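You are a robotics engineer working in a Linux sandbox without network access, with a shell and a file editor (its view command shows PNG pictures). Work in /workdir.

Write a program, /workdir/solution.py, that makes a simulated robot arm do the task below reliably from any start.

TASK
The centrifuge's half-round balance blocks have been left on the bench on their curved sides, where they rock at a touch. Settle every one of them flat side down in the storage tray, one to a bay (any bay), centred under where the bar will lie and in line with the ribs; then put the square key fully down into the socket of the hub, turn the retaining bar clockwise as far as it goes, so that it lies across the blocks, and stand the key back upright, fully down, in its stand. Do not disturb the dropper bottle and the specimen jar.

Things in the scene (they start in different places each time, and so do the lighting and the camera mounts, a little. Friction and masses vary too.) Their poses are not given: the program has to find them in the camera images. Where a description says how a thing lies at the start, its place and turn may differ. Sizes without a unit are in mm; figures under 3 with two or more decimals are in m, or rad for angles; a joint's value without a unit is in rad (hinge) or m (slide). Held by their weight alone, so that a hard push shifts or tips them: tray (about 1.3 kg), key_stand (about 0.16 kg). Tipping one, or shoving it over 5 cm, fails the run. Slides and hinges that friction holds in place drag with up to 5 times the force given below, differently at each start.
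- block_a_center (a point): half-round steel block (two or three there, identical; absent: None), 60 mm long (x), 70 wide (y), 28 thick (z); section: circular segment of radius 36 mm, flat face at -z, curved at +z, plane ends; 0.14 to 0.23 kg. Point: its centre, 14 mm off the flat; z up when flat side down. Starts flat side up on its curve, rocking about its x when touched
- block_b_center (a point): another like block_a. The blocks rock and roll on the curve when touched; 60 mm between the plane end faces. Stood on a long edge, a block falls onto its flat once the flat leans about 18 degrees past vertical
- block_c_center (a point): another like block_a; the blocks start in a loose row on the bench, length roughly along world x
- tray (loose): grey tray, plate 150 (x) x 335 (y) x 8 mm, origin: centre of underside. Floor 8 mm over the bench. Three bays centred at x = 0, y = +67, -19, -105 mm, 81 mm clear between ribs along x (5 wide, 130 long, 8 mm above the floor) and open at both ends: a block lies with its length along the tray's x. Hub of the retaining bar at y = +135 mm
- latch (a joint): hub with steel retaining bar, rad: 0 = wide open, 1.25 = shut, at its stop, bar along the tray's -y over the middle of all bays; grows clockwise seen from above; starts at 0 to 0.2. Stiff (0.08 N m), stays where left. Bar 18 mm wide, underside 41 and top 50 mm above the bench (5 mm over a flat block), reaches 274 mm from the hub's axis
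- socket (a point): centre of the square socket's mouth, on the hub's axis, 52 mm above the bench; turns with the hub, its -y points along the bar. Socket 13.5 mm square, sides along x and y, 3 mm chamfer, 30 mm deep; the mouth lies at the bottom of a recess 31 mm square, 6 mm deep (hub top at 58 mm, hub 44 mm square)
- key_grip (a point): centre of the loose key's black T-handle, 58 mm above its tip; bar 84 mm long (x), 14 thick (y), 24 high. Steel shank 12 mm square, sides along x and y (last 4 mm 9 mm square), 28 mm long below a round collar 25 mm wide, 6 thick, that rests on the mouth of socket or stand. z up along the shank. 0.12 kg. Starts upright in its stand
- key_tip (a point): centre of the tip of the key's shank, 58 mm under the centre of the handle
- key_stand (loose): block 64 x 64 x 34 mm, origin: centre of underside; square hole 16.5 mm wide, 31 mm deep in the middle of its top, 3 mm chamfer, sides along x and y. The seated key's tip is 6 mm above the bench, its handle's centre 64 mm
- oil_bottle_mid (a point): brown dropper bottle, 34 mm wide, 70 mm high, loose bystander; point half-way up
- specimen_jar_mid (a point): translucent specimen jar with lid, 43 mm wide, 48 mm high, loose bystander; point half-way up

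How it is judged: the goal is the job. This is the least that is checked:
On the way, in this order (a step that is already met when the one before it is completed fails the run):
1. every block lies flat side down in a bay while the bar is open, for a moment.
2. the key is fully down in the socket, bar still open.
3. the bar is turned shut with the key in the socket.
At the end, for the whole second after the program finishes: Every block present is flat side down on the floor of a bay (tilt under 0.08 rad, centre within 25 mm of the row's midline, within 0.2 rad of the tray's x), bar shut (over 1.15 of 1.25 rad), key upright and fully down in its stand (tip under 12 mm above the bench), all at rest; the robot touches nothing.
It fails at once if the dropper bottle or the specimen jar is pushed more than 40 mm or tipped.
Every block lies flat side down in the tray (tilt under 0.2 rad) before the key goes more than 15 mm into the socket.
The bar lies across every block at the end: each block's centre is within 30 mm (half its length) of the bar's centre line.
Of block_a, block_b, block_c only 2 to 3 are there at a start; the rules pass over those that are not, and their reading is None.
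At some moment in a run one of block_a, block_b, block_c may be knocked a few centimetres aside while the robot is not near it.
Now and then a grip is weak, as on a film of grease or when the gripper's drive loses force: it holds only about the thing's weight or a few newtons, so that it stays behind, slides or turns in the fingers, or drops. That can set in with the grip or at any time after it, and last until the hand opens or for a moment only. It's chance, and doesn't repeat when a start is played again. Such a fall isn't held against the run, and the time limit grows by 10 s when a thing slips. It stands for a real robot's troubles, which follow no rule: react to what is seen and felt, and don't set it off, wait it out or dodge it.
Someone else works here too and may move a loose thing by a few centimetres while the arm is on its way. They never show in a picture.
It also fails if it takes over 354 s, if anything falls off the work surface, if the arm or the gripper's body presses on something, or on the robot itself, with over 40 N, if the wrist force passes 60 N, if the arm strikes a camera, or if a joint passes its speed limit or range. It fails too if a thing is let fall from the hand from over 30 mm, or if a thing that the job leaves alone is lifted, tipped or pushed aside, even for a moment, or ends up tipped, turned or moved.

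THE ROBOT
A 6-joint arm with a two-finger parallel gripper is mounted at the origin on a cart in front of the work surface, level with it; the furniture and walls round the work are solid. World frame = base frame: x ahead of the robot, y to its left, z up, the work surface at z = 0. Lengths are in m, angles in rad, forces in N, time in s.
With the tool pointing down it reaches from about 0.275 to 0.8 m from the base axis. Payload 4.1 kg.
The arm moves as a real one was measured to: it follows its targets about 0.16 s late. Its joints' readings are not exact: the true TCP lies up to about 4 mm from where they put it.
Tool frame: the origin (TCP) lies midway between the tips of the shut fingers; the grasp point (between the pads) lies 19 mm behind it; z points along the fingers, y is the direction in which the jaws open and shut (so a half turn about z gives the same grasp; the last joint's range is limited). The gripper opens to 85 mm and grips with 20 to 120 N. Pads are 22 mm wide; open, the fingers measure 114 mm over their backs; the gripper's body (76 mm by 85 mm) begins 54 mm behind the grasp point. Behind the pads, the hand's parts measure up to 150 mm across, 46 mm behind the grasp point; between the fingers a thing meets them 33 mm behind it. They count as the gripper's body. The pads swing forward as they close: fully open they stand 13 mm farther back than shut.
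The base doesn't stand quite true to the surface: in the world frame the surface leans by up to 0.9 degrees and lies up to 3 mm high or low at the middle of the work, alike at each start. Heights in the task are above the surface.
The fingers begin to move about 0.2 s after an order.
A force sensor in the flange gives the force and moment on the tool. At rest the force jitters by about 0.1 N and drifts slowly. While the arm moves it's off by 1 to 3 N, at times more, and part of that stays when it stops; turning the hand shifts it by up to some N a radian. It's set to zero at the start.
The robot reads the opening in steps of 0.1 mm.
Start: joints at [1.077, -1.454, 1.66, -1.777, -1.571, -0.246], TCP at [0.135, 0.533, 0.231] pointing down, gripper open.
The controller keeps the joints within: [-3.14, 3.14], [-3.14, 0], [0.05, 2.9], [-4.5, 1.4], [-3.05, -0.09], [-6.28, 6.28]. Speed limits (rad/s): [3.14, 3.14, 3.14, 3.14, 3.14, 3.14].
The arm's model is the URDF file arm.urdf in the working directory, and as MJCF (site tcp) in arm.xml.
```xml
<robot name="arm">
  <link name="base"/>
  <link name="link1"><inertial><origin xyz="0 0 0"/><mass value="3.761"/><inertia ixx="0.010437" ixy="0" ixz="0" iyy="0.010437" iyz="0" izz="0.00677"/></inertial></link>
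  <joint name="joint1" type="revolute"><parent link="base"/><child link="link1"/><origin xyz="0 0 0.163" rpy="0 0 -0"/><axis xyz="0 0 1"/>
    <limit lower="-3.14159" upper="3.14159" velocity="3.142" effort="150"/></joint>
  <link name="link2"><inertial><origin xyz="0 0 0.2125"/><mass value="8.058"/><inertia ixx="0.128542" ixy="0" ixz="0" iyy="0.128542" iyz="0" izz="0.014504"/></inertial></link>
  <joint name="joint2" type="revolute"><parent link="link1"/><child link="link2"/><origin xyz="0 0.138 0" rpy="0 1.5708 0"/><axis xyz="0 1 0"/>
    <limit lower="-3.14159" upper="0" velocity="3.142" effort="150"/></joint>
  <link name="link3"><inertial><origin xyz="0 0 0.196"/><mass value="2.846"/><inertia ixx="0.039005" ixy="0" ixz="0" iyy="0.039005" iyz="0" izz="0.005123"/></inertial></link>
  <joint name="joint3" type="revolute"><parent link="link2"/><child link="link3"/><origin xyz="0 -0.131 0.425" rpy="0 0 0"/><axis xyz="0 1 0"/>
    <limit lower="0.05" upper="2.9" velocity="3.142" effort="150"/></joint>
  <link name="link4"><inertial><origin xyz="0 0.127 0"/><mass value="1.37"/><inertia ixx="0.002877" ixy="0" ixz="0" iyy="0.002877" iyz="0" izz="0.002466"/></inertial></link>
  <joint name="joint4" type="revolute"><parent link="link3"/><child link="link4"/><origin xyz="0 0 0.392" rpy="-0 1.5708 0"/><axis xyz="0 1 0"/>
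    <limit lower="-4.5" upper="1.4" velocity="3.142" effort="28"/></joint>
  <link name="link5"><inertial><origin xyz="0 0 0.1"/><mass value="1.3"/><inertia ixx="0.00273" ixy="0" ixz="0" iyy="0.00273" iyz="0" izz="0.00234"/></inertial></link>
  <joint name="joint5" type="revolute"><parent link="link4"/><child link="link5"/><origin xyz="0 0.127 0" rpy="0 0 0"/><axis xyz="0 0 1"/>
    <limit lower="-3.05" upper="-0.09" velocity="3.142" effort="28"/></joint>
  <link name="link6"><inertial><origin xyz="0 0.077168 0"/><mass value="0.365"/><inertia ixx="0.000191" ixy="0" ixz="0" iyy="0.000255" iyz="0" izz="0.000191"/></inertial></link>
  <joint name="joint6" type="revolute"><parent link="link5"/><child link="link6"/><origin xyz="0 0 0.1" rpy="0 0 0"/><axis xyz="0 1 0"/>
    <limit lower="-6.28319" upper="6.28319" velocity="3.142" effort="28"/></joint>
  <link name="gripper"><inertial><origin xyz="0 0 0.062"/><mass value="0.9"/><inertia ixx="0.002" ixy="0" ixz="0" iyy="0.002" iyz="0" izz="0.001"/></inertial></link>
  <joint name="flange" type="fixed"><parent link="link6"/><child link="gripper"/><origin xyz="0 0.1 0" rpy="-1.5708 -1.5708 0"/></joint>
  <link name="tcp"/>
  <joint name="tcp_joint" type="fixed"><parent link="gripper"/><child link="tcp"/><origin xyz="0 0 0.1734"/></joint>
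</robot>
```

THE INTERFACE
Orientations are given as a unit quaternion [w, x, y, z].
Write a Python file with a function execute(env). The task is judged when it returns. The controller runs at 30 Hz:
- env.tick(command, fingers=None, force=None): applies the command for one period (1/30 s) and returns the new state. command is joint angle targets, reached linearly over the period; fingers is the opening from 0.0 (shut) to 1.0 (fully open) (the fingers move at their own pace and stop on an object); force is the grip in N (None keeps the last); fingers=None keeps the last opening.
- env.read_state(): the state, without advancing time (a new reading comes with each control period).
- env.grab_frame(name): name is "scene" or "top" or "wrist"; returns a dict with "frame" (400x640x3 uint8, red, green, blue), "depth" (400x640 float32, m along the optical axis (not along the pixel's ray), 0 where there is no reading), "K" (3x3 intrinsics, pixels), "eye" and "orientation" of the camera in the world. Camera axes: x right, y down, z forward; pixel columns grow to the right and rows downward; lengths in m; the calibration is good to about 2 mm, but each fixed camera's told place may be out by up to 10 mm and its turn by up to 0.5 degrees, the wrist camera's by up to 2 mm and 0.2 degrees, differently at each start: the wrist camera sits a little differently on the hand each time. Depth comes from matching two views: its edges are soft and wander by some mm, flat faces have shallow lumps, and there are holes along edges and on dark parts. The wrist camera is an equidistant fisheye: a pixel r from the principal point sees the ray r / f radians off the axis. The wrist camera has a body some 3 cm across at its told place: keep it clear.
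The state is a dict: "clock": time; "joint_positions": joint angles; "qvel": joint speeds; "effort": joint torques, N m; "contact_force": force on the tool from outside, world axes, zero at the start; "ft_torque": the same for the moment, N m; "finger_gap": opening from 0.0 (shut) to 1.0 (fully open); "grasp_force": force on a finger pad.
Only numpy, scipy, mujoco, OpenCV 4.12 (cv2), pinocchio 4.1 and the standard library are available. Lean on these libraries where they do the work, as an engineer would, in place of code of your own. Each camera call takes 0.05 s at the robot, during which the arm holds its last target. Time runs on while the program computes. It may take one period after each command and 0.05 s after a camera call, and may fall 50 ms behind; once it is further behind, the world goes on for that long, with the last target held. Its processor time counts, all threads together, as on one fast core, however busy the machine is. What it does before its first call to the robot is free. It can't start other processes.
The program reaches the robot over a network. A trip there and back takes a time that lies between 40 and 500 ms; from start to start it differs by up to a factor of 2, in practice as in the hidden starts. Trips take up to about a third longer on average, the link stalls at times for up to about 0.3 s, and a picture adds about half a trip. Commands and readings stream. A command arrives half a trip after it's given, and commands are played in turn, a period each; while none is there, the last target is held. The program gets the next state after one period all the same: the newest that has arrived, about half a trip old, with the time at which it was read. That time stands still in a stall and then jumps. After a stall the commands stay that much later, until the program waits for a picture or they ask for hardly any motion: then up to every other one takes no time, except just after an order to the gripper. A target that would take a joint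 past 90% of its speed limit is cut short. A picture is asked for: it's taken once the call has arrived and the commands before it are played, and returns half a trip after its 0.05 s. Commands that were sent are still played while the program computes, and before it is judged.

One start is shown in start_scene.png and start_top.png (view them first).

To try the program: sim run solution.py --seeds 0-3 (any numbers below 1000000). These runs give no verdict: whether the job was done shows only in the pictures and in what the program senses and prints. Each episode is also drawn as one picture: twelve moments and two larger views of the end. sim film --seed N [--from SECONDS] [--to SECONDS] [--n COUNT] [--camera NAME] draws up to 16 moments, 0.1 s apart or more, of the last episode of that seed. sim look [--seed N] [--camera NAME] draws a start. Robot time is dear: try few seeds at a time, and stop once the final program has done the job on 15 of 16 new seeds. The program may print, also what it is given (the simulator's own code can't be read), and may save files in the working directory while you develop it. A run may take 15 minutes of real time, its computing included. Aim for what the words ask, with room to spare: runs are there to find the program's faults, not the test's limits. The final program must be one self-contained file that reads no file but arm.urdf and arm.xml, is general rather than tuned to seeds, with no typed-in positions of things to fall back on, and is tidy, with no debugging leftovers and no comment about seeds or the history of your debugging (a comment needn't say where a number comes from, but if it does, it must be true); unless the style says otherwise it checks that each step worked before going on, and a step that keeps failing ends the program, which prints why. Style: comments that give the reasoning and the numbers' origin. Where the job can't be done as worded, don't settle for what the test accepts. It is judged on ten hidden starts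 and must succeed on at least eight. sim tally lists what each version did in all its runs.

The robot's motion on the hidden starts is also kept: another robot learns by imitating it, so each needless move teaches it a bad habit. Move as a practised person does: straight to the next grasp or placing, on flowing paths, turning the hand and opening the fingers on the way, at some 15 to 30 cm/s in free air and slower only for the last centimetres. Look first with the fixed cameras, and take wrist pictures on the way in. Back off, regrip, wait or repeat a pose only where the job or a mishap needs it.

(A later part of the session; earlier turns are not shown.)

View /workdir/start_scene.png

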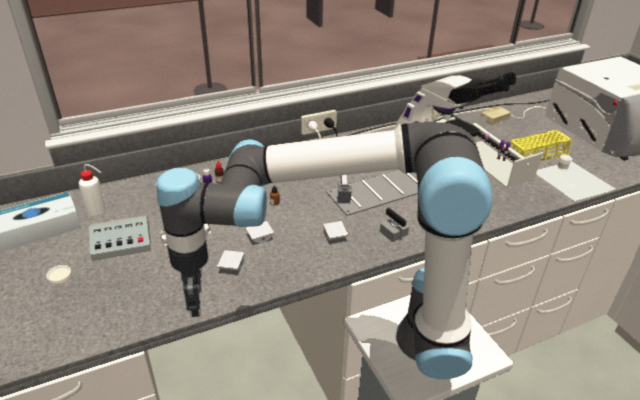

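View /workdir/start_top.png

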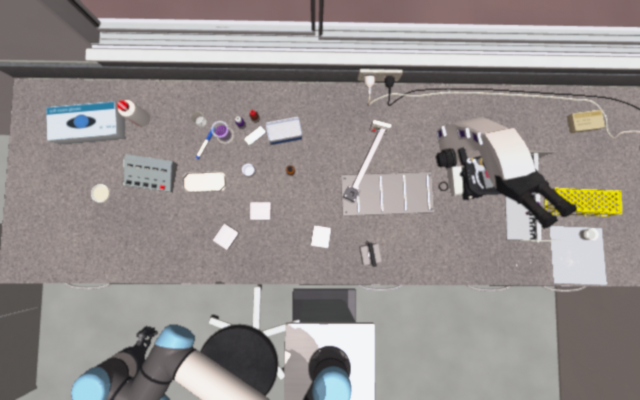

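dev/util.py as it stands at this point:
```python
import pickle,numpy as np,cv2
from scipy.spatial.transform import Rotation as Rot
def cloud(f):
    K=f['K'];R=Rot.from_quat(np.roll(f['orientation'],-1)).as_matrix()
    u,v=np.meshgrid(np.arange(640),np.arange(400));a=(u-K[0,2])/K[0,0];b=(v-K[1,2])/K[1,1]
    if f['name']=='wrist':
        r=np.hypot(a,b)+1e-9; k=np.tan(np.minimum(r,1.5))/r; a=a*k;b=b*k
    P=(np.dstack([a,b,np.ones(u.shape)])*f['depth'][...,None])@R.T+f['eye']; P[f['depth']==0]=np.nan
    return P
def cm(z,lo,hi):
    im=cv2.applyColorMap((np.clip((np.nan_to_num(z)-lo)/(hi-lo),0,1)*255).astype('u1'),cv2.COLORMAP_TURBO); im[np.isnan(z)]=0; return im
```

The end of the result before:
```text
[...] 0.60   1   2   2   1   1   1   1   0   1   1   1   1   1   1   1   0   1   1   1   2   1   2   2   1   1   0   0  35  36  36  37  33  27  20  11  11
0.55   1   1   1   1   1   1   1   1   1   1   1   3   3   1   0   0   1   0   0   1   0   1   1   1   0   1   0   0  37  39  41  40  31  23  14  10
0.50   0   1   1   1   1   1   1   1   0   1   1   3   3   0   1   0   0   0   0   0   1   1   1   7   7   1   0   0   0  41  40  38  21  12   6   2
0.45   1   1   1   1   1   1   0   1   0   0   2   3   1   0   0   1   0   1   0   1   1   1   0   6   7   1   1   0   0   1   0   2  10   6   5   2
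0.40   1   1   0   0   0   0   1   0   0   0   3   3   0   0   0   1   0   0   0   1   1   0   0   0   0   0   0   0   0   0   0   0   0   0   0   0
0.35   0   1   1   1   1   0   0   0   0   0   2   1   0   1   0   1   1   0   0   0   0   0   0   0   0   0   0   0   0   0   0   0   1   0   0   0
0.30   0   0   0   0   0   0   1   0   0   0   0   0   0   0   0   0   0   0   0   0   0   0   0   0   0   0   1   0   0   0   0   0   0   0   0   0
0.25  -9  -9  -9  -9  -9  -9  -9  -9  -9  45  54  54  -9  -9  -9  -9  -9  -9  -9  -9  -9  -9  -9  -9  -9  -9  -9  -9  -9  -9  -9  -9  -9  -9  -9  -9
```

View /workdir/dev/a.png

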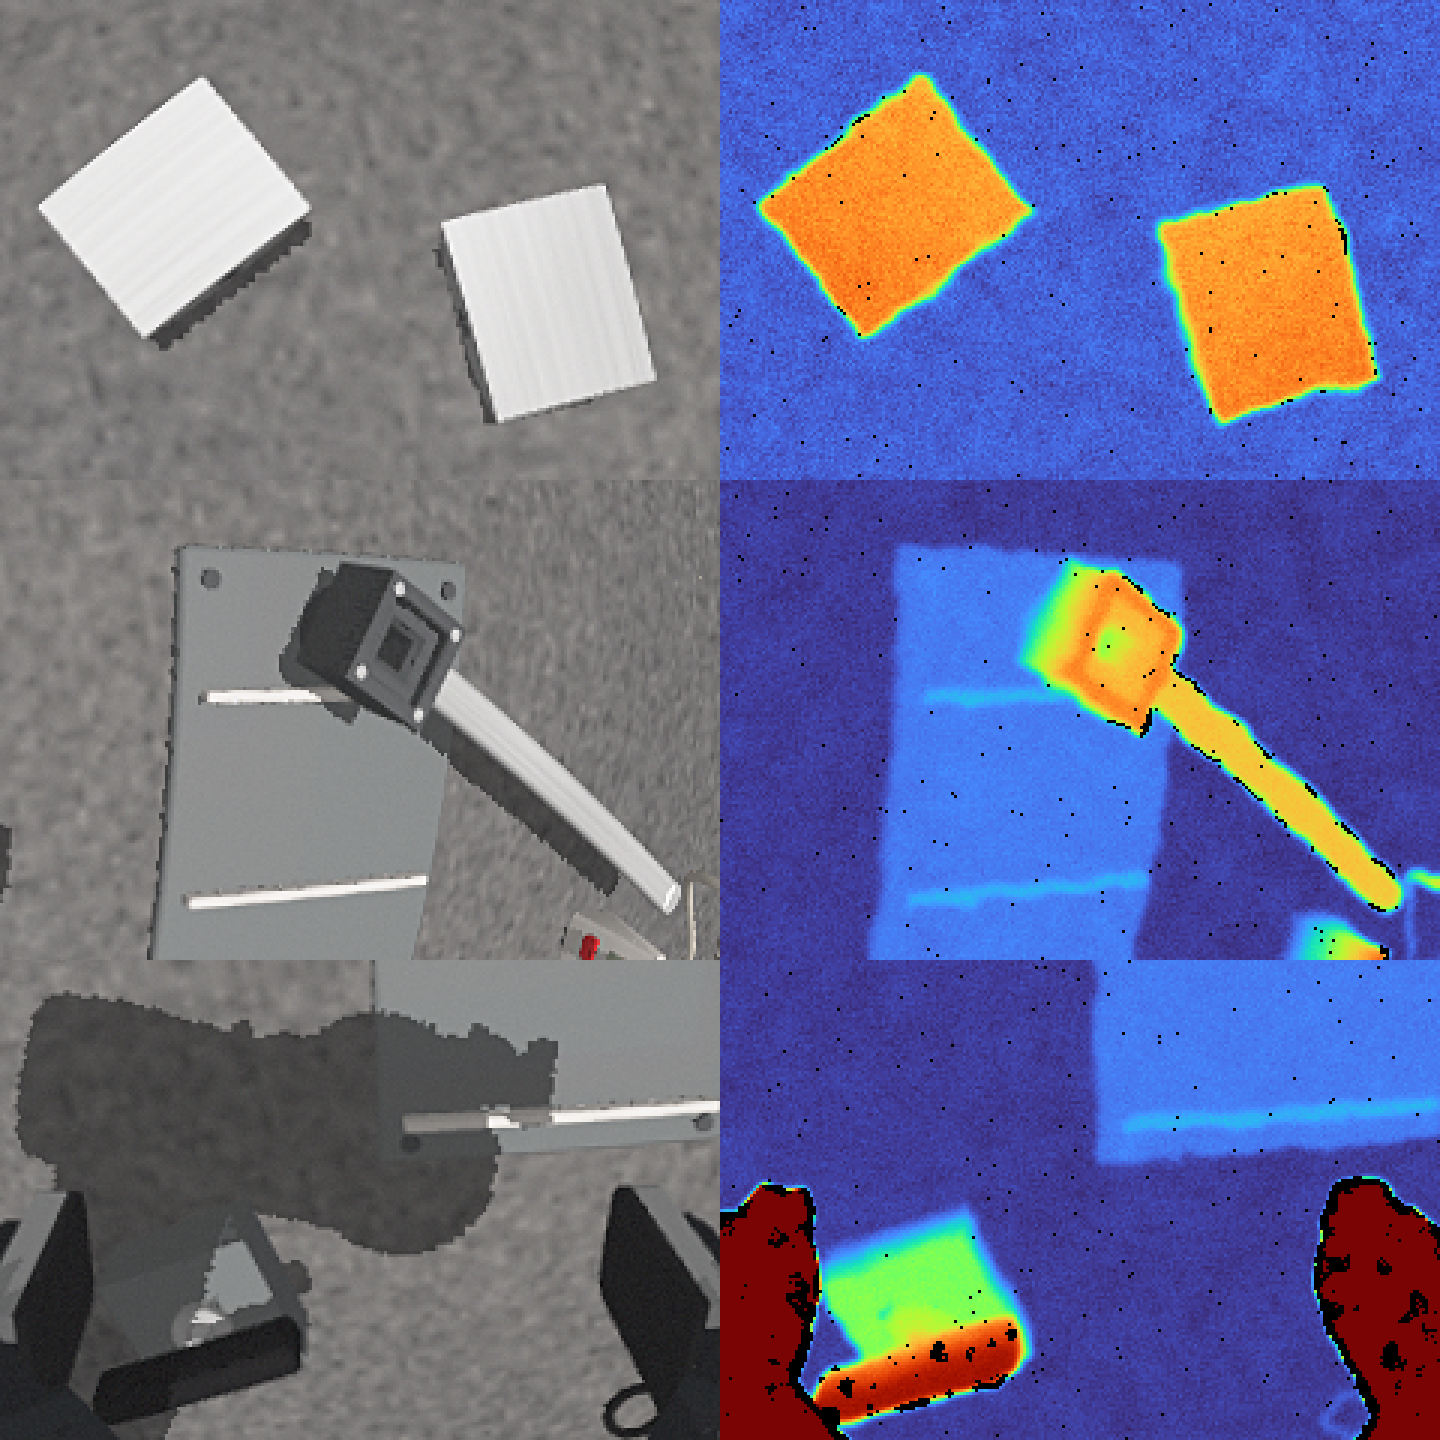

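```bash
cd /workdir; mkdir -p dev/starts; cat > dev/probe2.py <<'E'
import pickle,os,time
def execute(env):
    out=[]
    for n in('top','wrist'):
        t=env.read_state()['clock'];f=env.grab_frame(n); f['state']=env.read_state(); f['name']=n; out.append(f); print(round(f['state']['clock']-t,3),end=' ')
    pickle.dump(out,open('dev/starts/%.6f.pkl'%out[0]['eye'][0],'wb')); print('%.6f'%out[0]['eye'][0])
E
time sim run dev/probe2.py --seeds 0-19 | grep -A1 printed | grep -v -e printed -e '^--' | tee dev/starts/index.txt
```

```text
    0.158 0.217 0.432632
    0.2 0.258 0.427553
    0.15 0.208 0.416935
    0.2 0.283 0.431790
    0.233 0.317 0.430624
    0.425 0.267 0.405931
    0.175 0.242 0.411897
    0.167 0.2 0.427894
    0.175 0.258 0.404764
    0.175 0.217 0.406067
    0.208 0.267 0.418784
    0.15 0.217 0.404982
    0.175 0.225 0.408367
    0.167 0.2 0.429822
    0.192 0.25 0.405399
    0.192 0.283 0.411941
    0.175 0.267 0.400391
    0.167 0.242 0.424650
    0.25 0.35 0.401612
    0.267 0.2 0.412946

real	0m29.764s
user	0m0.054s
sys	0m0.016s
```

```bash
cd /workdir; cat > solution.py <<'E'
"""Turn the balance blocks over, lay them in the tray and lock the bar with the key.

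A block cannot be turned by 180 degrees in one grip without the hand going through the
bench.  So it is gripped by its end faces with the hand leaning to one side, the hand swings
over to the other side and stands it on a long edge, well past its tipping point, and it
settles on its flat.  It is then gripped from above and laid in a bay.

The top camera gives a height map, for finding things and for keeping clear of them.  One
wrist picture at the end of each transfer gives the millimetres.  Only depth is used, as the
arm throws hard shadows.

Everything is in the bench frame (the base frame, levelled to the bench), in m and rad.
A hand pose is (x, y, z, yaw, tilt) of the grasp point: yaw is the heading of the side the
wrist camera is on, and a positive tilt leans the hand to that side, about the jaw axis.
"""
from dataclasses import dataclass
from functools import lru_cache

import cv2
import numpy as np
import pinocchio as pin
from scipy.optimize import least_squares
from scipy.spatial.transform import Rotation

cv2.setNumThreads(1)                    # the time of every thread counts

MM = 1e-3
DEG = np.pi / 180
DT = 1 / 30

# Sizes from the task description.
BLOCK_LENGTH, BLOCK_WIDTH, BLOCK_THICK, BLOCK_RADIUS = 60 * MM, 70 * MM, 28 * MM, 36 * MM
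PLATE_HALF, PLATE_TOP = (75 * MM, 167.5 * MM), 8 * MM
BAYS = (67 * MM, -19 * MM, -105 * MM)
RIBS = (110 * MM, 24 * MM, -62 * MM, -148 * MM)     # half of (81 + 5) mm either side of a bay
HUB_Y, HUB_TOP, SOCKET_MOUTH, BAR_TOP = 135 * MM, 58 * MM, 52 * MM, 50 * MM
STAND_TOP = 34 * MM
KEY_LENGTH, KEY_SHANK = 70 * MM, 28 * MM            # tip to top of the handle, tip to collar
KEY_TOP = STAND_TOP - KEY_SHANK + KEY_LENGTH        # top of the handle when in its stand
KEY_PLAY = 0.134                        # 12 mm square in 13.5 mm: cos(a) + sin(a) = 13.5 / 12
JAW_SPAN, GRASP_BEHIND_TCP = 85 * MM, 19 * MM

# Speeds, m/s and rad/s.
FAST, NEAR, TURN_RATE = 0.28, 0.12, 1.5


class Failure(Exception):
    """The job cannot go on."""


class Mishap(Exception):
    """A step went wrong in a way that a fresh look and another try may mend."""


# ---------------------------------------------------------------------------- geometry

def wrap(angle, period=2 * np.pi):
    return (angle + period / 2) % period - period / 2


def nearest(angle, to, period=2 * np.pi):
    """The equivalent of `angle` that lies closest to `to`."""
    return to + wrap(angle - to, period)


def heading(yaw):
    return np.array([np.cos(yaw), np.sin(yaw)])


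def bearing(vector):
    return np.arctan2(vector[1], vector[0])


def rot2(yaw):
    return np.array([[np.cos(yaw), -np.sin(yaw)], [np.sin(yaw), np.cos(yaw)]])


def to_bench(frame, xy):
    """Points given in a planar frame (x, y, yaw), in bench coordinates."""
    return np.asarray(xy) @ rot2(frame[2]).T + frame[:2]


def to_local(frame, xy):
    return (np.asarray(xy) - frame[:2]) @ rot2(frame[2])


def grid(xs, ys):
    return np.stack(np.meshgrid(xs, ys, indexing="ij"), -1).reshape(-1, 2)


def span(half, step):
    """Values `step` apart from about -half to half, zero among them."""
    n = int(half / step + 1e-6)
    return np.arange(-n, n + 1) * step


def hand_pose(xy, z, yaw, tilt=0.0):
    return np.array([xy[0], xy[1], z, yaw, tilt])


def hand_rotation(pose):
    return pin.rpy.rpyToMatrix(np.pi, pose[4], pose[3])


def at_height(pose, z):
    return hand_pose(pose, z, pose[3], pose[4])


@dataclass
class Block:
    """Pose of a block, with the task's axes: x along its length, z away from its flat."""
    p: np.ndarray
    R: np.ndarray

    @staticmethod
    def resting(lie, frame, ground):
        roll, pitch, height = {"curve": (np.pi, 0, BLOCK_THICK / 2),
                               "flat": (0, 0, BLOCK_THICK / 2),
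                               "end": (0, np.pi / 2, BLOCK_LENGTH / 2)}[lie]
        return Block(np.array([*frame[:2], ground + height]),
                     pin.rpy.rpyToMatrix(roll, pitch, frame[2]))

    @property
    def lie(self):
        """Which side it rests on."""
        if abs(self.R[2, 0]) > 0.7:
            return "end"
        return "flat" if self.R[2, 2] > 0 else "curve"

    @property
    def yaw(self):
        """Heading of its y axis, which is level however it rests."""
        return bearing(self.R[:, 1])

    def distance(self, points):
        """Signed distance of points from its surface."""
        x, y, z = ((points - self.p) @ self.R).T
        curve = np.hypot(y, z + BLOCK_RADIUS - BLOCK_THICK / 2) - BLOCK_RADIUS
        return np.maximum.reduce([curve, -BLOCK_THICK / 2 - z, np.abs(x) - BLOCK_LENGTH / 2])

    def lowest(self):
        """Height of its lowest point."""
        arc = np.linspace(-1, 1, 15) * np.arcsin(BLOCK_WIDTH / 2 / BLOCK_RADIUS)
        y, z = BLOCK_RADIUS * np.sin(arc), BLOCK_RADIUS * (np.cos(arc) - 1) + BLOCK_THICK / 2
        return (self.p[2] - abs(self.R[2, 0]) * BLOCK_LENGTH / 2
                + np.min(self.R[2, 1] * y + self.R[2, 2] * z))

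    def carried(self, start, end):
        """Where it gets to if held fast while the hand goes from `start` to `end`."""
        turn = hand_rotation(end) @ hand_rotation(start).T
        return Block(end[:3] + turn @ (self.p - start[:3]), turn @ self.R)


# ---------------------------------------------------------------------------- pictures

def fit_plane(points, tolerances):
    """Coefficients of z = ax + by + c of the bench: the lowest large surface near z = 0."""
    points = points[np.abs(points[:, 2]) < 0.03]
    if len(points) < 100:
        raise Mishap("the bench is not in view")
    design = np.c_[points[:, :2], np.ones(len(points))]
    plane = np.array([0, 0, np.percentile(points[:, 2], 30)])
    for tolerance in tolerances:
        on = np.abs(points[:, 2] - design @ plane) < tolerance
        plane = np.linalg.lstsq(design[on], points[on, 2], rcond=None)[0]
    return plane


def plane_rotation(plane):
    """The smallest rotation that takes the z axis to the plane's normal."""
    return pin.exp3(np.array([plane[1], -plane[0], 0.0]))


@lru_cache(maxsize=None)
def pixel_rays(fx, fy, cx, cy, shape, fisheye):
    """For each pixel, the point that it sees at unit depth."""
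    v, u = np.indices(shape)
    x, y = (u - cx) / fx, (v - cy) / fy
    if fisheye:
        angle = np.hypot(x, y) + 1e-9
        x, y = x * np.tan(angle) / angle, y * np.tan(angle) / angle
    return np.dstack([x, y, np.ones(shape)]).astype(np.float32)


def fill_holes(image, known, size):
    """Unknown pixels take the mean of their known neighbours.  Also gives the new mask."""
    weight = cv2.blur(known.astype(np.float32), (size, size))
    total = cv2.blur(np.where(known, image, 0).astype(np.float32), (size, size))
    return np.where(known, image, total / np.maximum(weight, 1e-3)), weight > 1e-3


def spread(image, size):
    """Local maximum."""
    return cv2.dilate(image, np.ones((size, size), np.uint8))


class View:
    """A depth picture as points in the bench frame, levelled on the bench seen in it."""

    def __init__(self, picture, bench, fisheye):
        self.K, self.fisheye = picture["K"], fisheye
        self.eye = bench.actInv(np.asarray(picture["eye"], float))
        self.R = bench.rotation.T @ Rotation.from_quat(np.roll(picture["orientation"], -1)).as_matrix()
        depth, known = picture["depth"], picture["depth"] > 0
        for size in (5, 11):
            depth, known = fill_holes(depth, known, size)
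        self.depth, self.known = depth, known
        rays = pixel_rays(*self.K[[0, 1, 0, 1], [0, 1, 2, 2]], depth.shape, fisheye)
        local = rays * depth[..., None]

        # Only the bench within the arm's reach; depth noise is 1 mm (wrist) or 3 mm (top).
        some = local[::5, ::5][known[::5, ::5]] @ self.R.T + self.eye
        some = some[(np.hypot(*some[:, :2].T) < 0.85) & (some[:, 0] > 0.2)]
        self.plane = fit_plane(some, np.array([8, 5, 3, 2, 2] if fisheye else [20, 12, 8, 6]) * MM)

        # The top camera's tilt error is about its eye.  The wrist camera's is mostly that
        # of the bench frame, which leaves the things right under it in place.
        pivot = self.eye * (1, 1, 0) if fisheye else self.eye
        level = plane_rotation(self.plane).T
        self.floor = self.plane @ (*self.eye[:2], 1)
        self.shift = lambda p: level @ (p - pivot) + pivot - (0, 0, self.floor)
        self.eye, self.R = self.shift(self.eye), level @ self.R
        self.points = cv2.transform(local, np.c_[self.R, self.eye])
        self.height = np.ascontiguousarray(self.points[..., 2])
        # Pixels on a soft depth edge float between the two surfaces.
        jump = spread(depth, 3) + spread(-depth, 3)
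        self.solid = known & (jump < (7 * MM if fisheye else 50 * MM))

    def project(self, points):
        x, y, z = np.moveaxis((points - self.eye) @ self.R, -1, 0)
        radius = np.hypot(x, y) + 1e-9
        scale = np.arctan2(radius, z) / radius if self.fisheye else 1 / z
        return self.K[0, 0] * x * scale + self.K[0, 2], self.K[1, 1] * y * scale + self.K[1, 2]

    def sample(self, image, points):
        """The image where it shows a 2-D array of points; NaN outside it."""
        u, v = self.project(points)
        return cv2.remap(image, u.astype(np.float32), v.astype(np.float32), cv2.INTER_LINEAR,
                         borderMode=cv2.BORDER_CONSTANT, borderValue=np.nan)

    def hide(self, centres, radii):
        """Leave out the pixels covered by these spheres."""
        mask = np.zeros(self.depth.shape, np.uint8)
        for u, v, centre, radius in zip(*self.project(centres), centres, radii):
            pixels = self.K[0, 0] * radius / ((centre - self.eye) @ self.R[:, 2])
            cv2.circle(mask, (int(u), int(v)), int(pixels), 1, -1)
        self.solid &= mask == 0


class HeightMap:
    """Height over the bench on a grid; NaN where nothing has been seen."""
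    LOW, HIGH, CELL = np.array([0.1, -0.8]), np.array([1.0, 0.9]), 4 * MM
    SHAPE = tuple(np.round((HIGH - LOW) / CELL).astype(int))
    XY = (np.moveaxis(np.indices(SHAPE), 0, -1) + 0.5) * CELL + LOW

    def __init__(self, points):
        cells, size = self.index(points[:, :2]), self.SHAPE[0] * self.SHAPE[1]
        z = points[:, 2].astype(float)
        # Mean of the points near each cell's top, so that walls do not lower it.
        top = np.full(size, -np.inf)
        np.maximum.at(top, cells, z)
        upper = z > top[cells] - 6 * MM
        count = np.bincount(cells[upper], minlength=size)
        mean = np.bincount(cells[upper], z[upper], size) / np.maximum(count, 1)
        height, known = fill_holes(mean.reshape(self.SHAPE), count.reshape(self.SHAPE) > 0, 3)
        self.height = np.where(known, height, np.nan).astype(np.float32)
        self.height[[0, 1, -2, -1]] = self.height[:, [0, 1, -2, -1]] = np.nan   # stray points

    @classmethod
    def index(cls, xy):
        i = np.clip(((xy[..., 0] - cls.LOW[0]) / cls.CELL).astype(np.int32), 0, cls.SHAPE[0] - 1)
        j = np.clip(((xy[..., 1] - cls.LOW[1]) / cls.CELL).astype(np.int32), 0, cls.SHAPE[1] - 1)
        return i * cls.SHAPE[1] + j

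    def at(self, xy):
        return self.height.ravel()[self.index(np.asarray(xy))]

    def places(self, low, high):
        """Every other cell within the arm's reach whose height is in this range."""
        xy, height = self.XY[::2, ::2], self.height[::2, ::2]
        return xy[(height > low) & (height < high) & (np.linalg.norm(xy, axis=-1) < 0.8)]

    def misfit(self, template, places, yaws):
        """For each place and yaw, the share of the template that the map contradicts."""
        offsets = np.array([template[:, :2] @ rot2(yaw).T for yaw in yaws], np.float32)
        height = self.at(places.astype(np.float32)[:, None, None] + offsets)
        low, high = template[:, 2:].T.astype(np.float32)
        miss = np.clip(np.maximum(low - height, height - high) / np.float32(5 * MM), 0, 1)
        return np.where(np.isnan(height), np.float32(UNSEEN), miss).mean(-1)

    def match(self, template, places, yaws):
        """The planar frame at which the template fits best, and its misfit."""
        if len(places) == 0:
            return np.zeros(3), 1.0
        for _ in range(2):
            misfit = self.misfit(template, places, yaws)
            place, yaw = np.nonzero(misfit <= misfit.min() + 0.003)
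            middle = np.argsort(yaw)[len(yaw) // 2]
            frame = np.array([*places[place[middle]], yaws[yaw[middle]]])
            places = frame[:2] + grid(span(6 * MM, 2 * MM), span(6 * MM, 2 * MM))
            yaws = frame[2] + (yaws[1] - yaws[0]) * np.linspace(-0.75, 0.75, 7)
        return frame, float(misfit.min())


# A template is rows of (x, y, lowest, highest): the heights that a thing allows at points of
# its own frame.  Points keep 3 to 4 mm from its edges, which are soft in the pictures.
UNSEEN = 0.3                            # misfit of a point that is not in the map


def patch(xy, low, high):
    return np.c_[xy, np.broadcast_to(low, len(xy)), np.broadcast_to(high, len(xy))]


def outline(half_x, half_y, step, centre=(0, 0)):
    """Rows of (x, y, outward normal) round a rectangle, short of its corners."""
    xs, ys = span(half_x - 3 * MM, step), span(half_y - 3 * MM, step)
    rows = [(x, s * half_y, 0, s) for s in (-1, 1) for x in xs]
    rows += [(s * half_x, y, s, 0) for s in (-1, 1) for y in ys]
    return np.array(rows) + (*centre, 0, 0)


def ring(half_x, half_y, step, centre=(0, 0)):
    return outline(half_x, half_y, step, centre)[:, :2]


def block_templates():
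    """For each way of resting: the template over its ground, and the period of its yaw."""
    top = grid(np.linspace(-26, 26, 5) * MM, np.linspace(-31, 31, 7) * MM)
    around = patch(ring(34.5 * MM, 39.5 * MM, 13 * MM), -1, 13 * MM)
    crest = grid(np.linspace(-26, 26, 5) * MM, np.linspace(-27, 27, 7) * MM)
    arc = np.sqrt(BLOCK_RADIUS ** 2 - crest[:, 1] ** 2) - BLOCK_RADIUS + BLOCK_THICK
    section = np.array([(-10, y) for y in span(28, 7)] + [(0, y) for y in span(21, 7)]
                       + [(9, y) for y in span(7, 7)]) * MM
    beside = np.array([(-20, y) for y in span(30, 15)]
                      + [(20, 0), (15, 22), (15, -22), (1, 36), (1, -36)]) * MM
    return {"curve": (np.r_[patch(top, 24 * MM, 32 * MM), around], np.pi),
            "flat": (np.r_[patch(crest, arc - 3 * MM, arc + 3 * MM), around], np.pi),
            "end": (np.r_[patch(section, 55 * MM, 65 * MM), patch(beside, -1, 30 * MM)], 2 * np.pi)}


BLOCK_TEMPLATES = block_templates()
# The hub's frame has the bar along -y.
HUB_TEMPLATE = np.r_[patch(ring(17 * MM, 17 * MM, 7 * MM), 48 * MM, 63 * MM),
                     patch(ring(29 * MM, 29 * MM, 20 * MM), -1, 40 * MM),
                     patch(grid([-3 * MM, 3 * MM], np.arange(-250, -30, 20) * MM), 40 * MM, 54 * MM),
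                     patch(grid([-17 * MM, 17 * MM], np.arange(-190, -30, 20) * MM), -1, 38 * MM)]
# About the hub's axis, as the top camera finds the hub first.
TRAY_TEMPLATE = np.r_[patch(ring(71 * MM, 163 * MM, 16 * MM, (0, -HUB_Y)), 7 * MM, 20 * MM),
                      patch(ring(66 * MM, 158 * MM, 24 * MM, (0, -HUB_Y)), 7 * MM, 20 * MM),
                      patch(ring(79 * MM, 172 * MM, 16 * MM, (0, -HUB_Y)), -1, 1 * MM),
                      patch(ring(84 * MM, 177 * MM, 24 * MM, (0, -HUB_Y)), -1, 1 * MM),
                      patch(grid(span(55 * MM, 22 * MM), np.array(RIBS) - HUB_Y), 12 * MM, 1),
                      patch(ring(15 * MM, 15 * MM, 10 * MM), 45 * MM, 63 * MM)]
STAND_TEMPLATE = np.r_[patch(ring(27 * MM, 27 * MM, 8 * MM), 29 * MM, 38 * MM),
                       patch(ring(38 * MM, 38 * MM, 11 * MM), -1, 18 * MM)]
KEY_TEMPLATE = np.r_[patch(grid(span(36 * MM, 6 * MM), [-2 * MM, 2 * MM]), KEY_TOP - 14 * MM, KEY_TOP + 5 * MM),
                     patch(grid(span(24 * MM, 8 * MM), [-22 * MM, 22 * MM]), 29 * MM, 40 * MM),
                     patch(ring(49 * MM, 14 * MM, 10 * MM), -1, KEY_TOP - 22 * MM)]


def edges(rows, top, level):
    """Rows of (x, y, normal, top, level): edges of a face at `top`, traced at `level`."""
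    return np.c_[rows, np.tile((top, level), (len(rows), 1))]


def long_sides(rows, axis):
    return rows[rows[:, 2 + axis] == 0]


# Depth blurs the ribs to about 5 mm over the floor, so they are traced at half of that.
TRAY_EDGES = np.concatenate(
    [edges(outline(*PLATE_HALF, 6 * MM), PLATE_TOP, PLATE_TOP / 2)]
    + [edges(long_sides(outline(62 * MM, 3.5 * MM, 5 * MM, (0, y)), 0), 15 * MM, 11 * MM) for y in RIBS])
HUB_EDGES = np.r_[edges(outline(22 * MM, 22 * MM, 2 * MM), HUB_TOP, 45 * MM),
                  edges(outline(15.5 * MM, 15.5 * MM, 2 * MM) * (1, 1, -1, -1), HUB_TOP, 55 * MM),
                  edges(long_sides(outline(9 * MM, 115 * MM, 4 * MM, (0, -150 * MM)), 1), BAR_TOP, 43 * MM)]
STAND_EDGES = edges(outline(32 * MM, 32 * MM, 2 * MM), STAND_TOP, 24 * MM)


def handle_edges(top):
    return np.r_[edges(long_sides(outline(40 * MM, 7 * MM, 2 * MM), 0), top, top - 12 * MM),
                 edges(long_sides(outline(42 * MM, 7 * MM, 0.5 * MM), 1), top, top - 12 * MM)]


def trace(view, model, frame, what):
    """Refine a planar frame until the model's edges lie on the depth edges of a wrist view."""
    frame = np.array(frame, float)
    top, level = model[:, 4], model[:, 5]
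    overhead = spread(view.height, 7)
    for reach in (10 * MM, 5 * MM, 4 * MM):
        xy, normal = to_bench(frame, model[:, :2]), model[:, 2:4] @ rot2(frame[2]).T
        # A wall that faces the camera is seen at the traced level; any other hides behind its top.
        facing = np.sum((view.eye[:2] - xy) * normal, 1) > 0
        steps = span(reach, 0.5 * MM)
        probes = np.dstack([xy[:, None] + steps[:, None] * normal[:, None],
                            np.repeat(np.where(facing, level, top)[:, None], len(steps), 1)])
        over = view.sample(view.height, probes) - level[:, None]
        clear = view.sample(overhead, probes) < top[:, None] + 8 * MM
        drops = (over[:, :-1] > 0) & (over[:, 1:] <= 0) & clear[:, :-1]
        rows = np.flatnonzero(drops.any(1))
        if len(rows) < 20:
            raise Mishap(f"the {what} is not where it was expected")
        k = np.argmin(np.where(drops[rows], np.abs(steps[:-1]), 1), 1)
        offset = steps[k] + 0.5 * MM * over[rows, k] / (over[rows, k] - over[rows, k + 1])
        arm, normal = xy[rows] - frame[:2], normal[rows]
        # Unknowns: shift, turn, and the margin by which depth swells or shrinks a thing.
        design = np.c_[normal, arm[:, 0] * normal[:, 1] - arm[:, 1] * normal[:, 0], np.ones(len(rows))]
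        weight = np.ones(len(rows))
        for _ in range(6):
            step = np.linalg.solve(design.T * weight @ design + np.diag([0.1, 0.1, 1e-5, 3]),
                                   design.T * weight @ offset)
            weight = 1 / (1 + ((design @ step - offset) / (1.5 * MM)) ** 2)
        frame += step[:3]
    return frame


def fit_block(view, guess):
    """Refine a block's pose on a wrist view's points.  Also gives the share that fits."""
    points = view.points[::2, ::2][view.solid[::2, ::2]]
    points = points[np.abs(points - guess.p).max(1) < 55 * MM].astype(float)
    # Clear of the ground and the ribs, and not on the fingers beside the end faces.
    points = points[(points[:, 2] > guess.lowest() + 9 * MM) & (guess.distance(points) < 8 * MM)]
    if len(points) < 60:
        return guess, 0.0
    points = points[::len(points) // 700 + 1]

    def moved(x):
        return Block(guess.p + x[:3] * MM, guess.R @ pin.exp3(x[3:] / 30))

    # Unknowns in mm (turns: mm at 30 mm from the centre).  The curve alone does not show the
    # roll of a block on its flat, so that is held near the guess.
    prior = np.array([0.05, 0.05, 0.05, 0.1 if guess.lie == "curve" else 10, 0.1, 0.1])
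    x = least_squares(lambda x: np.r_[moved(x).distance(points) / MM, prior * x], np.zeros(6),
                      loss="soft_l1", diff_step=None, max_nfev=15).x
    block = moved(x)
    return block, float(np.mean(np.abs(block.distance(points)) < 2 * MM))


def on_tray(tray, xy, margin=0.0):
    return np.all(np.abs(to_local(tray, xy)) < np.array(PLATE_HALF) + margin, -1)


def find_blocks(heights, tray, others, near=None, limit=0.25):
    """The blocks in a height map, best fit first.  `others` are places of things that are not blocks."""
    found = []
    for lie, (template, period) in BLOCK_TEMPLATES.items():
        for ground in (0.0, PLATE_TOP):
            top = ground + (BLOCK_LENGTH if lie == "end" else BLOCK_THICK)
            places = heights.places(top - 7 * MM, top + 7 * MM)
            places = places[on_tray(tray, places, 10 * MM) == (ground > 0)]
            for other in others:
                places = places[np.linalg.norm(places - other[:2], axis=1) > 45 * MM]
            if near is not None:
                places = places[np.linalg.norm(places - near[:2], axis=1) < 90 * MM]
            raised, yaws = template + (0, 0, ground, ground), np.arange(0, period - 0.01, np.pi / 12)
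            misfit = heights.misfit(raised, places, yaws).min(1)
            while len(places) and misfit.min() < limit + 0.1:
                best = places[np.argmin(misfit)]
                frame, fit = heights.match(raised, best[None], yaws)
                found.append((fit, Block.resting(lie, frame, ground)))
                apart = np.linalg.norm(places - best, axis=1) > 45 * MM
                places, misfit = places[apart], misfit[apart]
    blocks = []
    for fit, block in sorted(found, key=lambda item: item[0]):
        if fit < limit and all(np.linalg.norm(block.p - b.p) > 45 * MM for b in blocks):
            blocks.append(block)
            block.fit = fit
    return blocks


def tray_from_hub(frame):
    return np.array([*to_bench(frame, (0, -HUB_Y)), frame[2]])


def hub_of(tray):
    return to_bench(tray, (0, HUB_Y))


def around(xy, half, step):
    return np.asarray(xy[:2]) + grid(span(half, step), span(half, step))
E
cat > dev/t_top.py <<'E'
import sys,time;sys.path.insert(0,'.')
from util import cm,pickle,np,cv2
import solution as S, pinocchio as pin
ims=[]
for l in open('dev/starts/index.txt'):
    top,wr=pickle.load(open('dev/starts/%s.pkl'%l.split()[-1],'rb'))
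    t=time.time()
    w=S.View(wr,pin.SE3.Identity(),True); B=pin.SE3(S.plane_rotation(w.plane),np.array([0,0,w.plane[2]]))
    v=S.View(top,B,False); H=S.HeightMap(v.points[v.solid]); t1=time.time()
    hub,m1=H.match(S.HUB_TEMPLATE,H.places(.045,.064),np.arange(0,6.28,.06))
    tr,m2=H.match(S.TRAY_TEMPLATE,hub[None,:2],hub[2]-np.arange(0.8,1.5,.02)); tray=S.tray_from_hub(tr)
    key,m3=H.match(S.KEY_TEMPLATE,H.places(.06,.082),np.arange(0,3.14,.13)); t2=time.time()
    bl=S.find_blocks(H,tray,[hub,key],limit=.35)
    print(w.plane.round(4),v.plane.round(4),'hub %.2f tray %.2f key %.2f latch %.2f'%(m1,m2,m3,1.25-hub[2]+tray[2]),[(b.lie,round(b.fit,2),round(S.wrap(b.yaw-np.pi/2,np.pi),2)) for b in bl],'%.2f %.2f %.2f'%(t1-t,t2-t1,time.time()-t2))
    im=cv2.resize(top['frame'][...,::-1],None,fx=2,fy=2)
    def poly(fr,hx,hy,z,c=(0,0)):
        p=S.to_bench(fr,np.array([[-hx,-hy],[hx,-hy],[hx,hy],[-hx,hy]])+c);u,vv=v.project(np.c_[p,[z]*4]);cv2.polylines(im,[np.int32(np.c_[u,vv]*2+1)],True,(0,0,255))
    poly(tray,.075,.1675,.008);poly(hub,.009,.137,.05,(0,-.137));poly(key,.042,.007,.076)
    for b in bl: poly(np.r_[b.p[:2],b.yaw],.035,.03,.028)
    ims.append(im[240:600,380:930])
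cv2.imwrite('dev/a.png',np.vstack([np.hstack(ims[i:i+4]) for i in range(0,20,4)]))
E
python3 dev/t_top.py
```

View /workdir/dev/a.png

```text
[ 0.0082  0.0075 -0.0046] [ 0.0056 -0.0061 -0.0013] hub 0.07 tray 0.26 key 0.00 latch 0.14 [('curve', 0.17, np.float64(-1.11)), ('curve', 0.19, np.float64(0.07))] 0.05 0.02 0.01
[ 0.0099  0.0068 -0.0026] [ 0.0024  0.0002 -0.0052] hub 0.14 tray 0.28 key 0.06 latch 0.06 [('curve', 0.16, np.float64(1.57)), ('flat', 0.17, np.float64(0.92))] 0.02 0.02 0.01
[ 0.0123  0.0071 -0.0046] [ 0.0052 -0.0035  0.0033] hub 0.08 tray 0.28 key 0.05 latch 0.16 [('flat', 0.16, np.float64(1.31)), ('flat', 0.19, np.float64(-0.98))] 0.03 0.02 0.01
[ 0.009   0.0069 -0.0052] [ 0.0006 -0.0131  0.0043] hub 0.19 tray 0.29 key 0.02 latch 0.02 [('flat', 0.08, np.float64(-1.57)), ('curve', 0.18, np.float64(-0.2))] 0.02 0.02 0.01
[ 0.01    0.0068 -0.0061] [ 0.0008 -0.0057  0.0005] hub 0.26 tray 0.42 key 0.08 latch -0.11 [('flat', 0.12, np.float64(0.0)), ('curve', 0.14, np.float64(-0.52)), ('flat', 0.17, np.float64(-0.07))] 0.02 0.02 0.01
[ 0.0117  0.0075 -0.0086] [ 0.0016 -0.0072  0.    ] hub 0.26 tray 0.29 key 0.01 latch 0.03 [('flat', 0.12, np.float64(1.31)), ('curve', 0.14, np.float64(-0.26))] 0.03 0.02 0.01
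[ 0.0096  0.0068 -0.0023] [ 0.0071 -0.0107 -0.0008] hub 0.03 tray 0.26 key 0.01 latch 0.16 [('curve', 0.11, np.float64(1.51)), ('curve', 0.16, np.float64(-1.51))] 0.02 0.02 0.01
[ 0.0111  0.0054 -0.0037] [ 0.0105 -0.0043 -0.007 ] hub 0.23 tray 0.28 key 0.06 latch 0.05 [('curve', 0.16, np.float64(-0.33)), ('flat', 0.19, np.float64(0.85))] 0.02 0.01 0.01
[ 0.0126  0.0064 -0.0031] [-0.0003 -0.0062  0.0044] hub 0.09 tray 0.29 key 0.02 latch 0.18 [('curve', 0.12, np.float64(-0.2)), ('curve', 0.15, np.float64(-0.72))] 0.02 0.02 0.01
[ 0.0119  0.0093 -0.0057] [ 0.0049 -0.0103  0.0003] hub 0.17 tray 0.28 key 0.05 latch 0.14 [('flat', 0.16, np.float64(-1.57)), ('flat', 0.22, np.float64(0.98)), ('flat', 0.22, np.float64(0.72))] 0.02 0.01 0.01
[ 0.0103  0.0079 -0.0064] [ 0.0044 -0.0007 -0.0021] hub 0.17 tray 0.32 key 0.06 latch 0.08 [('curve', 0.11, np.float64(-0.2)), ('flat', 0.14, np.float64(1.44)), ('flat', 0.18, np.float64(-0.13))] 0.02 0.02 0.01
[ 0.0137  0.0061 -0.0064] [-0.0068 -0.0064  0.0012] hub 0.13 tray 0.27 key 0.05 latch 0.02 [('flat', 0.17, np.float64(-1.57)), ('curve', 0.18, np.float64(-0.46))] 0.02 0.02 0.01
[ 0.0089  0.0074 -0.0014] [ 0.0089 -0.0021 -0.007 ] hub 0.11 tray 0.28 key 0.03 latch 0.04 [('curve', 0.14, np.float64(0.85)), ('flat', 0.15, np.float64(-1.24)), ('curve', 0.16, np.float64(1.51))] 0.03 0.02 0.01
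[ 0.0128  0.0087 -0.0048] [ 0.0076 -0.0066  0.0053] hub 0.15 tray 0.31 key 0.04 latch 0.03 [('curve', 0.17, np.float64(-0.33)), ('curve', 0.18, np.float64(1.31)), ('flat', 0.19, np.float64(1.51))] 0.03 0.02 0.01
[ 0.0101  0.0086 -0.0075] [ 0.0002 -0.0097  0.0061] hub 0.03 tray 0.28 key 0.12 latch 0.10 [('flat', 0.12, np.float64(1.24)), ('curve', 0.14, np.float64(1.37))] 0.03 0.03 0.01
[ 0.0087  0.0045 -0.001 ] [ 0.0005 -0.0007 -0.0028] hub 0.10 tray 0.24 key 0.02 latch 0.14 [('curve', 0.1, np.float64(0.59)), ('curve', 0.18, np.float64(-1.18))] 0.03 0.02 0.01
[ 0.0115  0.0062 -0.0015] [ 0.0037 -0.0126 -0.008 ] hub 0.14 tray 0.28 key 0.04 latch 0.09 [('flat', 0.12, np.float64(1.24)), ('curve', 0.16, np.float64(0.52))] 0.04 0.03 0.01
[ 0.0126  0.007  -0.0053] [-0.0027 -0.0047  0.0026] hub 0.08 tray 0.26 key 0.06 latch 0.01 [('curve', 0.18, np.float64(0.85)), ('flat', 0.19, np.float64(0.72))] 0.03 0.02 0.01
[ 0.0116  0.0079 -0.0045] [-0.0001 -0.0022 -0.0084] hub 0.10 tray 0.29 key 0.05 latch 0.20 [('curve', 0.18, np.float64(1.11)), ('flat', 0.21, np.float64(0.13))] 0.03 0.03 0.01
[ 0.0119  0.0097 -0.0069] [ 0.0045 -0.0053 -0.0044] hub 0.18 tray 0.29 key 0.07 latch 0.06 [('flat', 0.17, np.float64(1.05)), ('curve', 0.18, np.float64(0.13))] 0.03 0.02 0.01
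```

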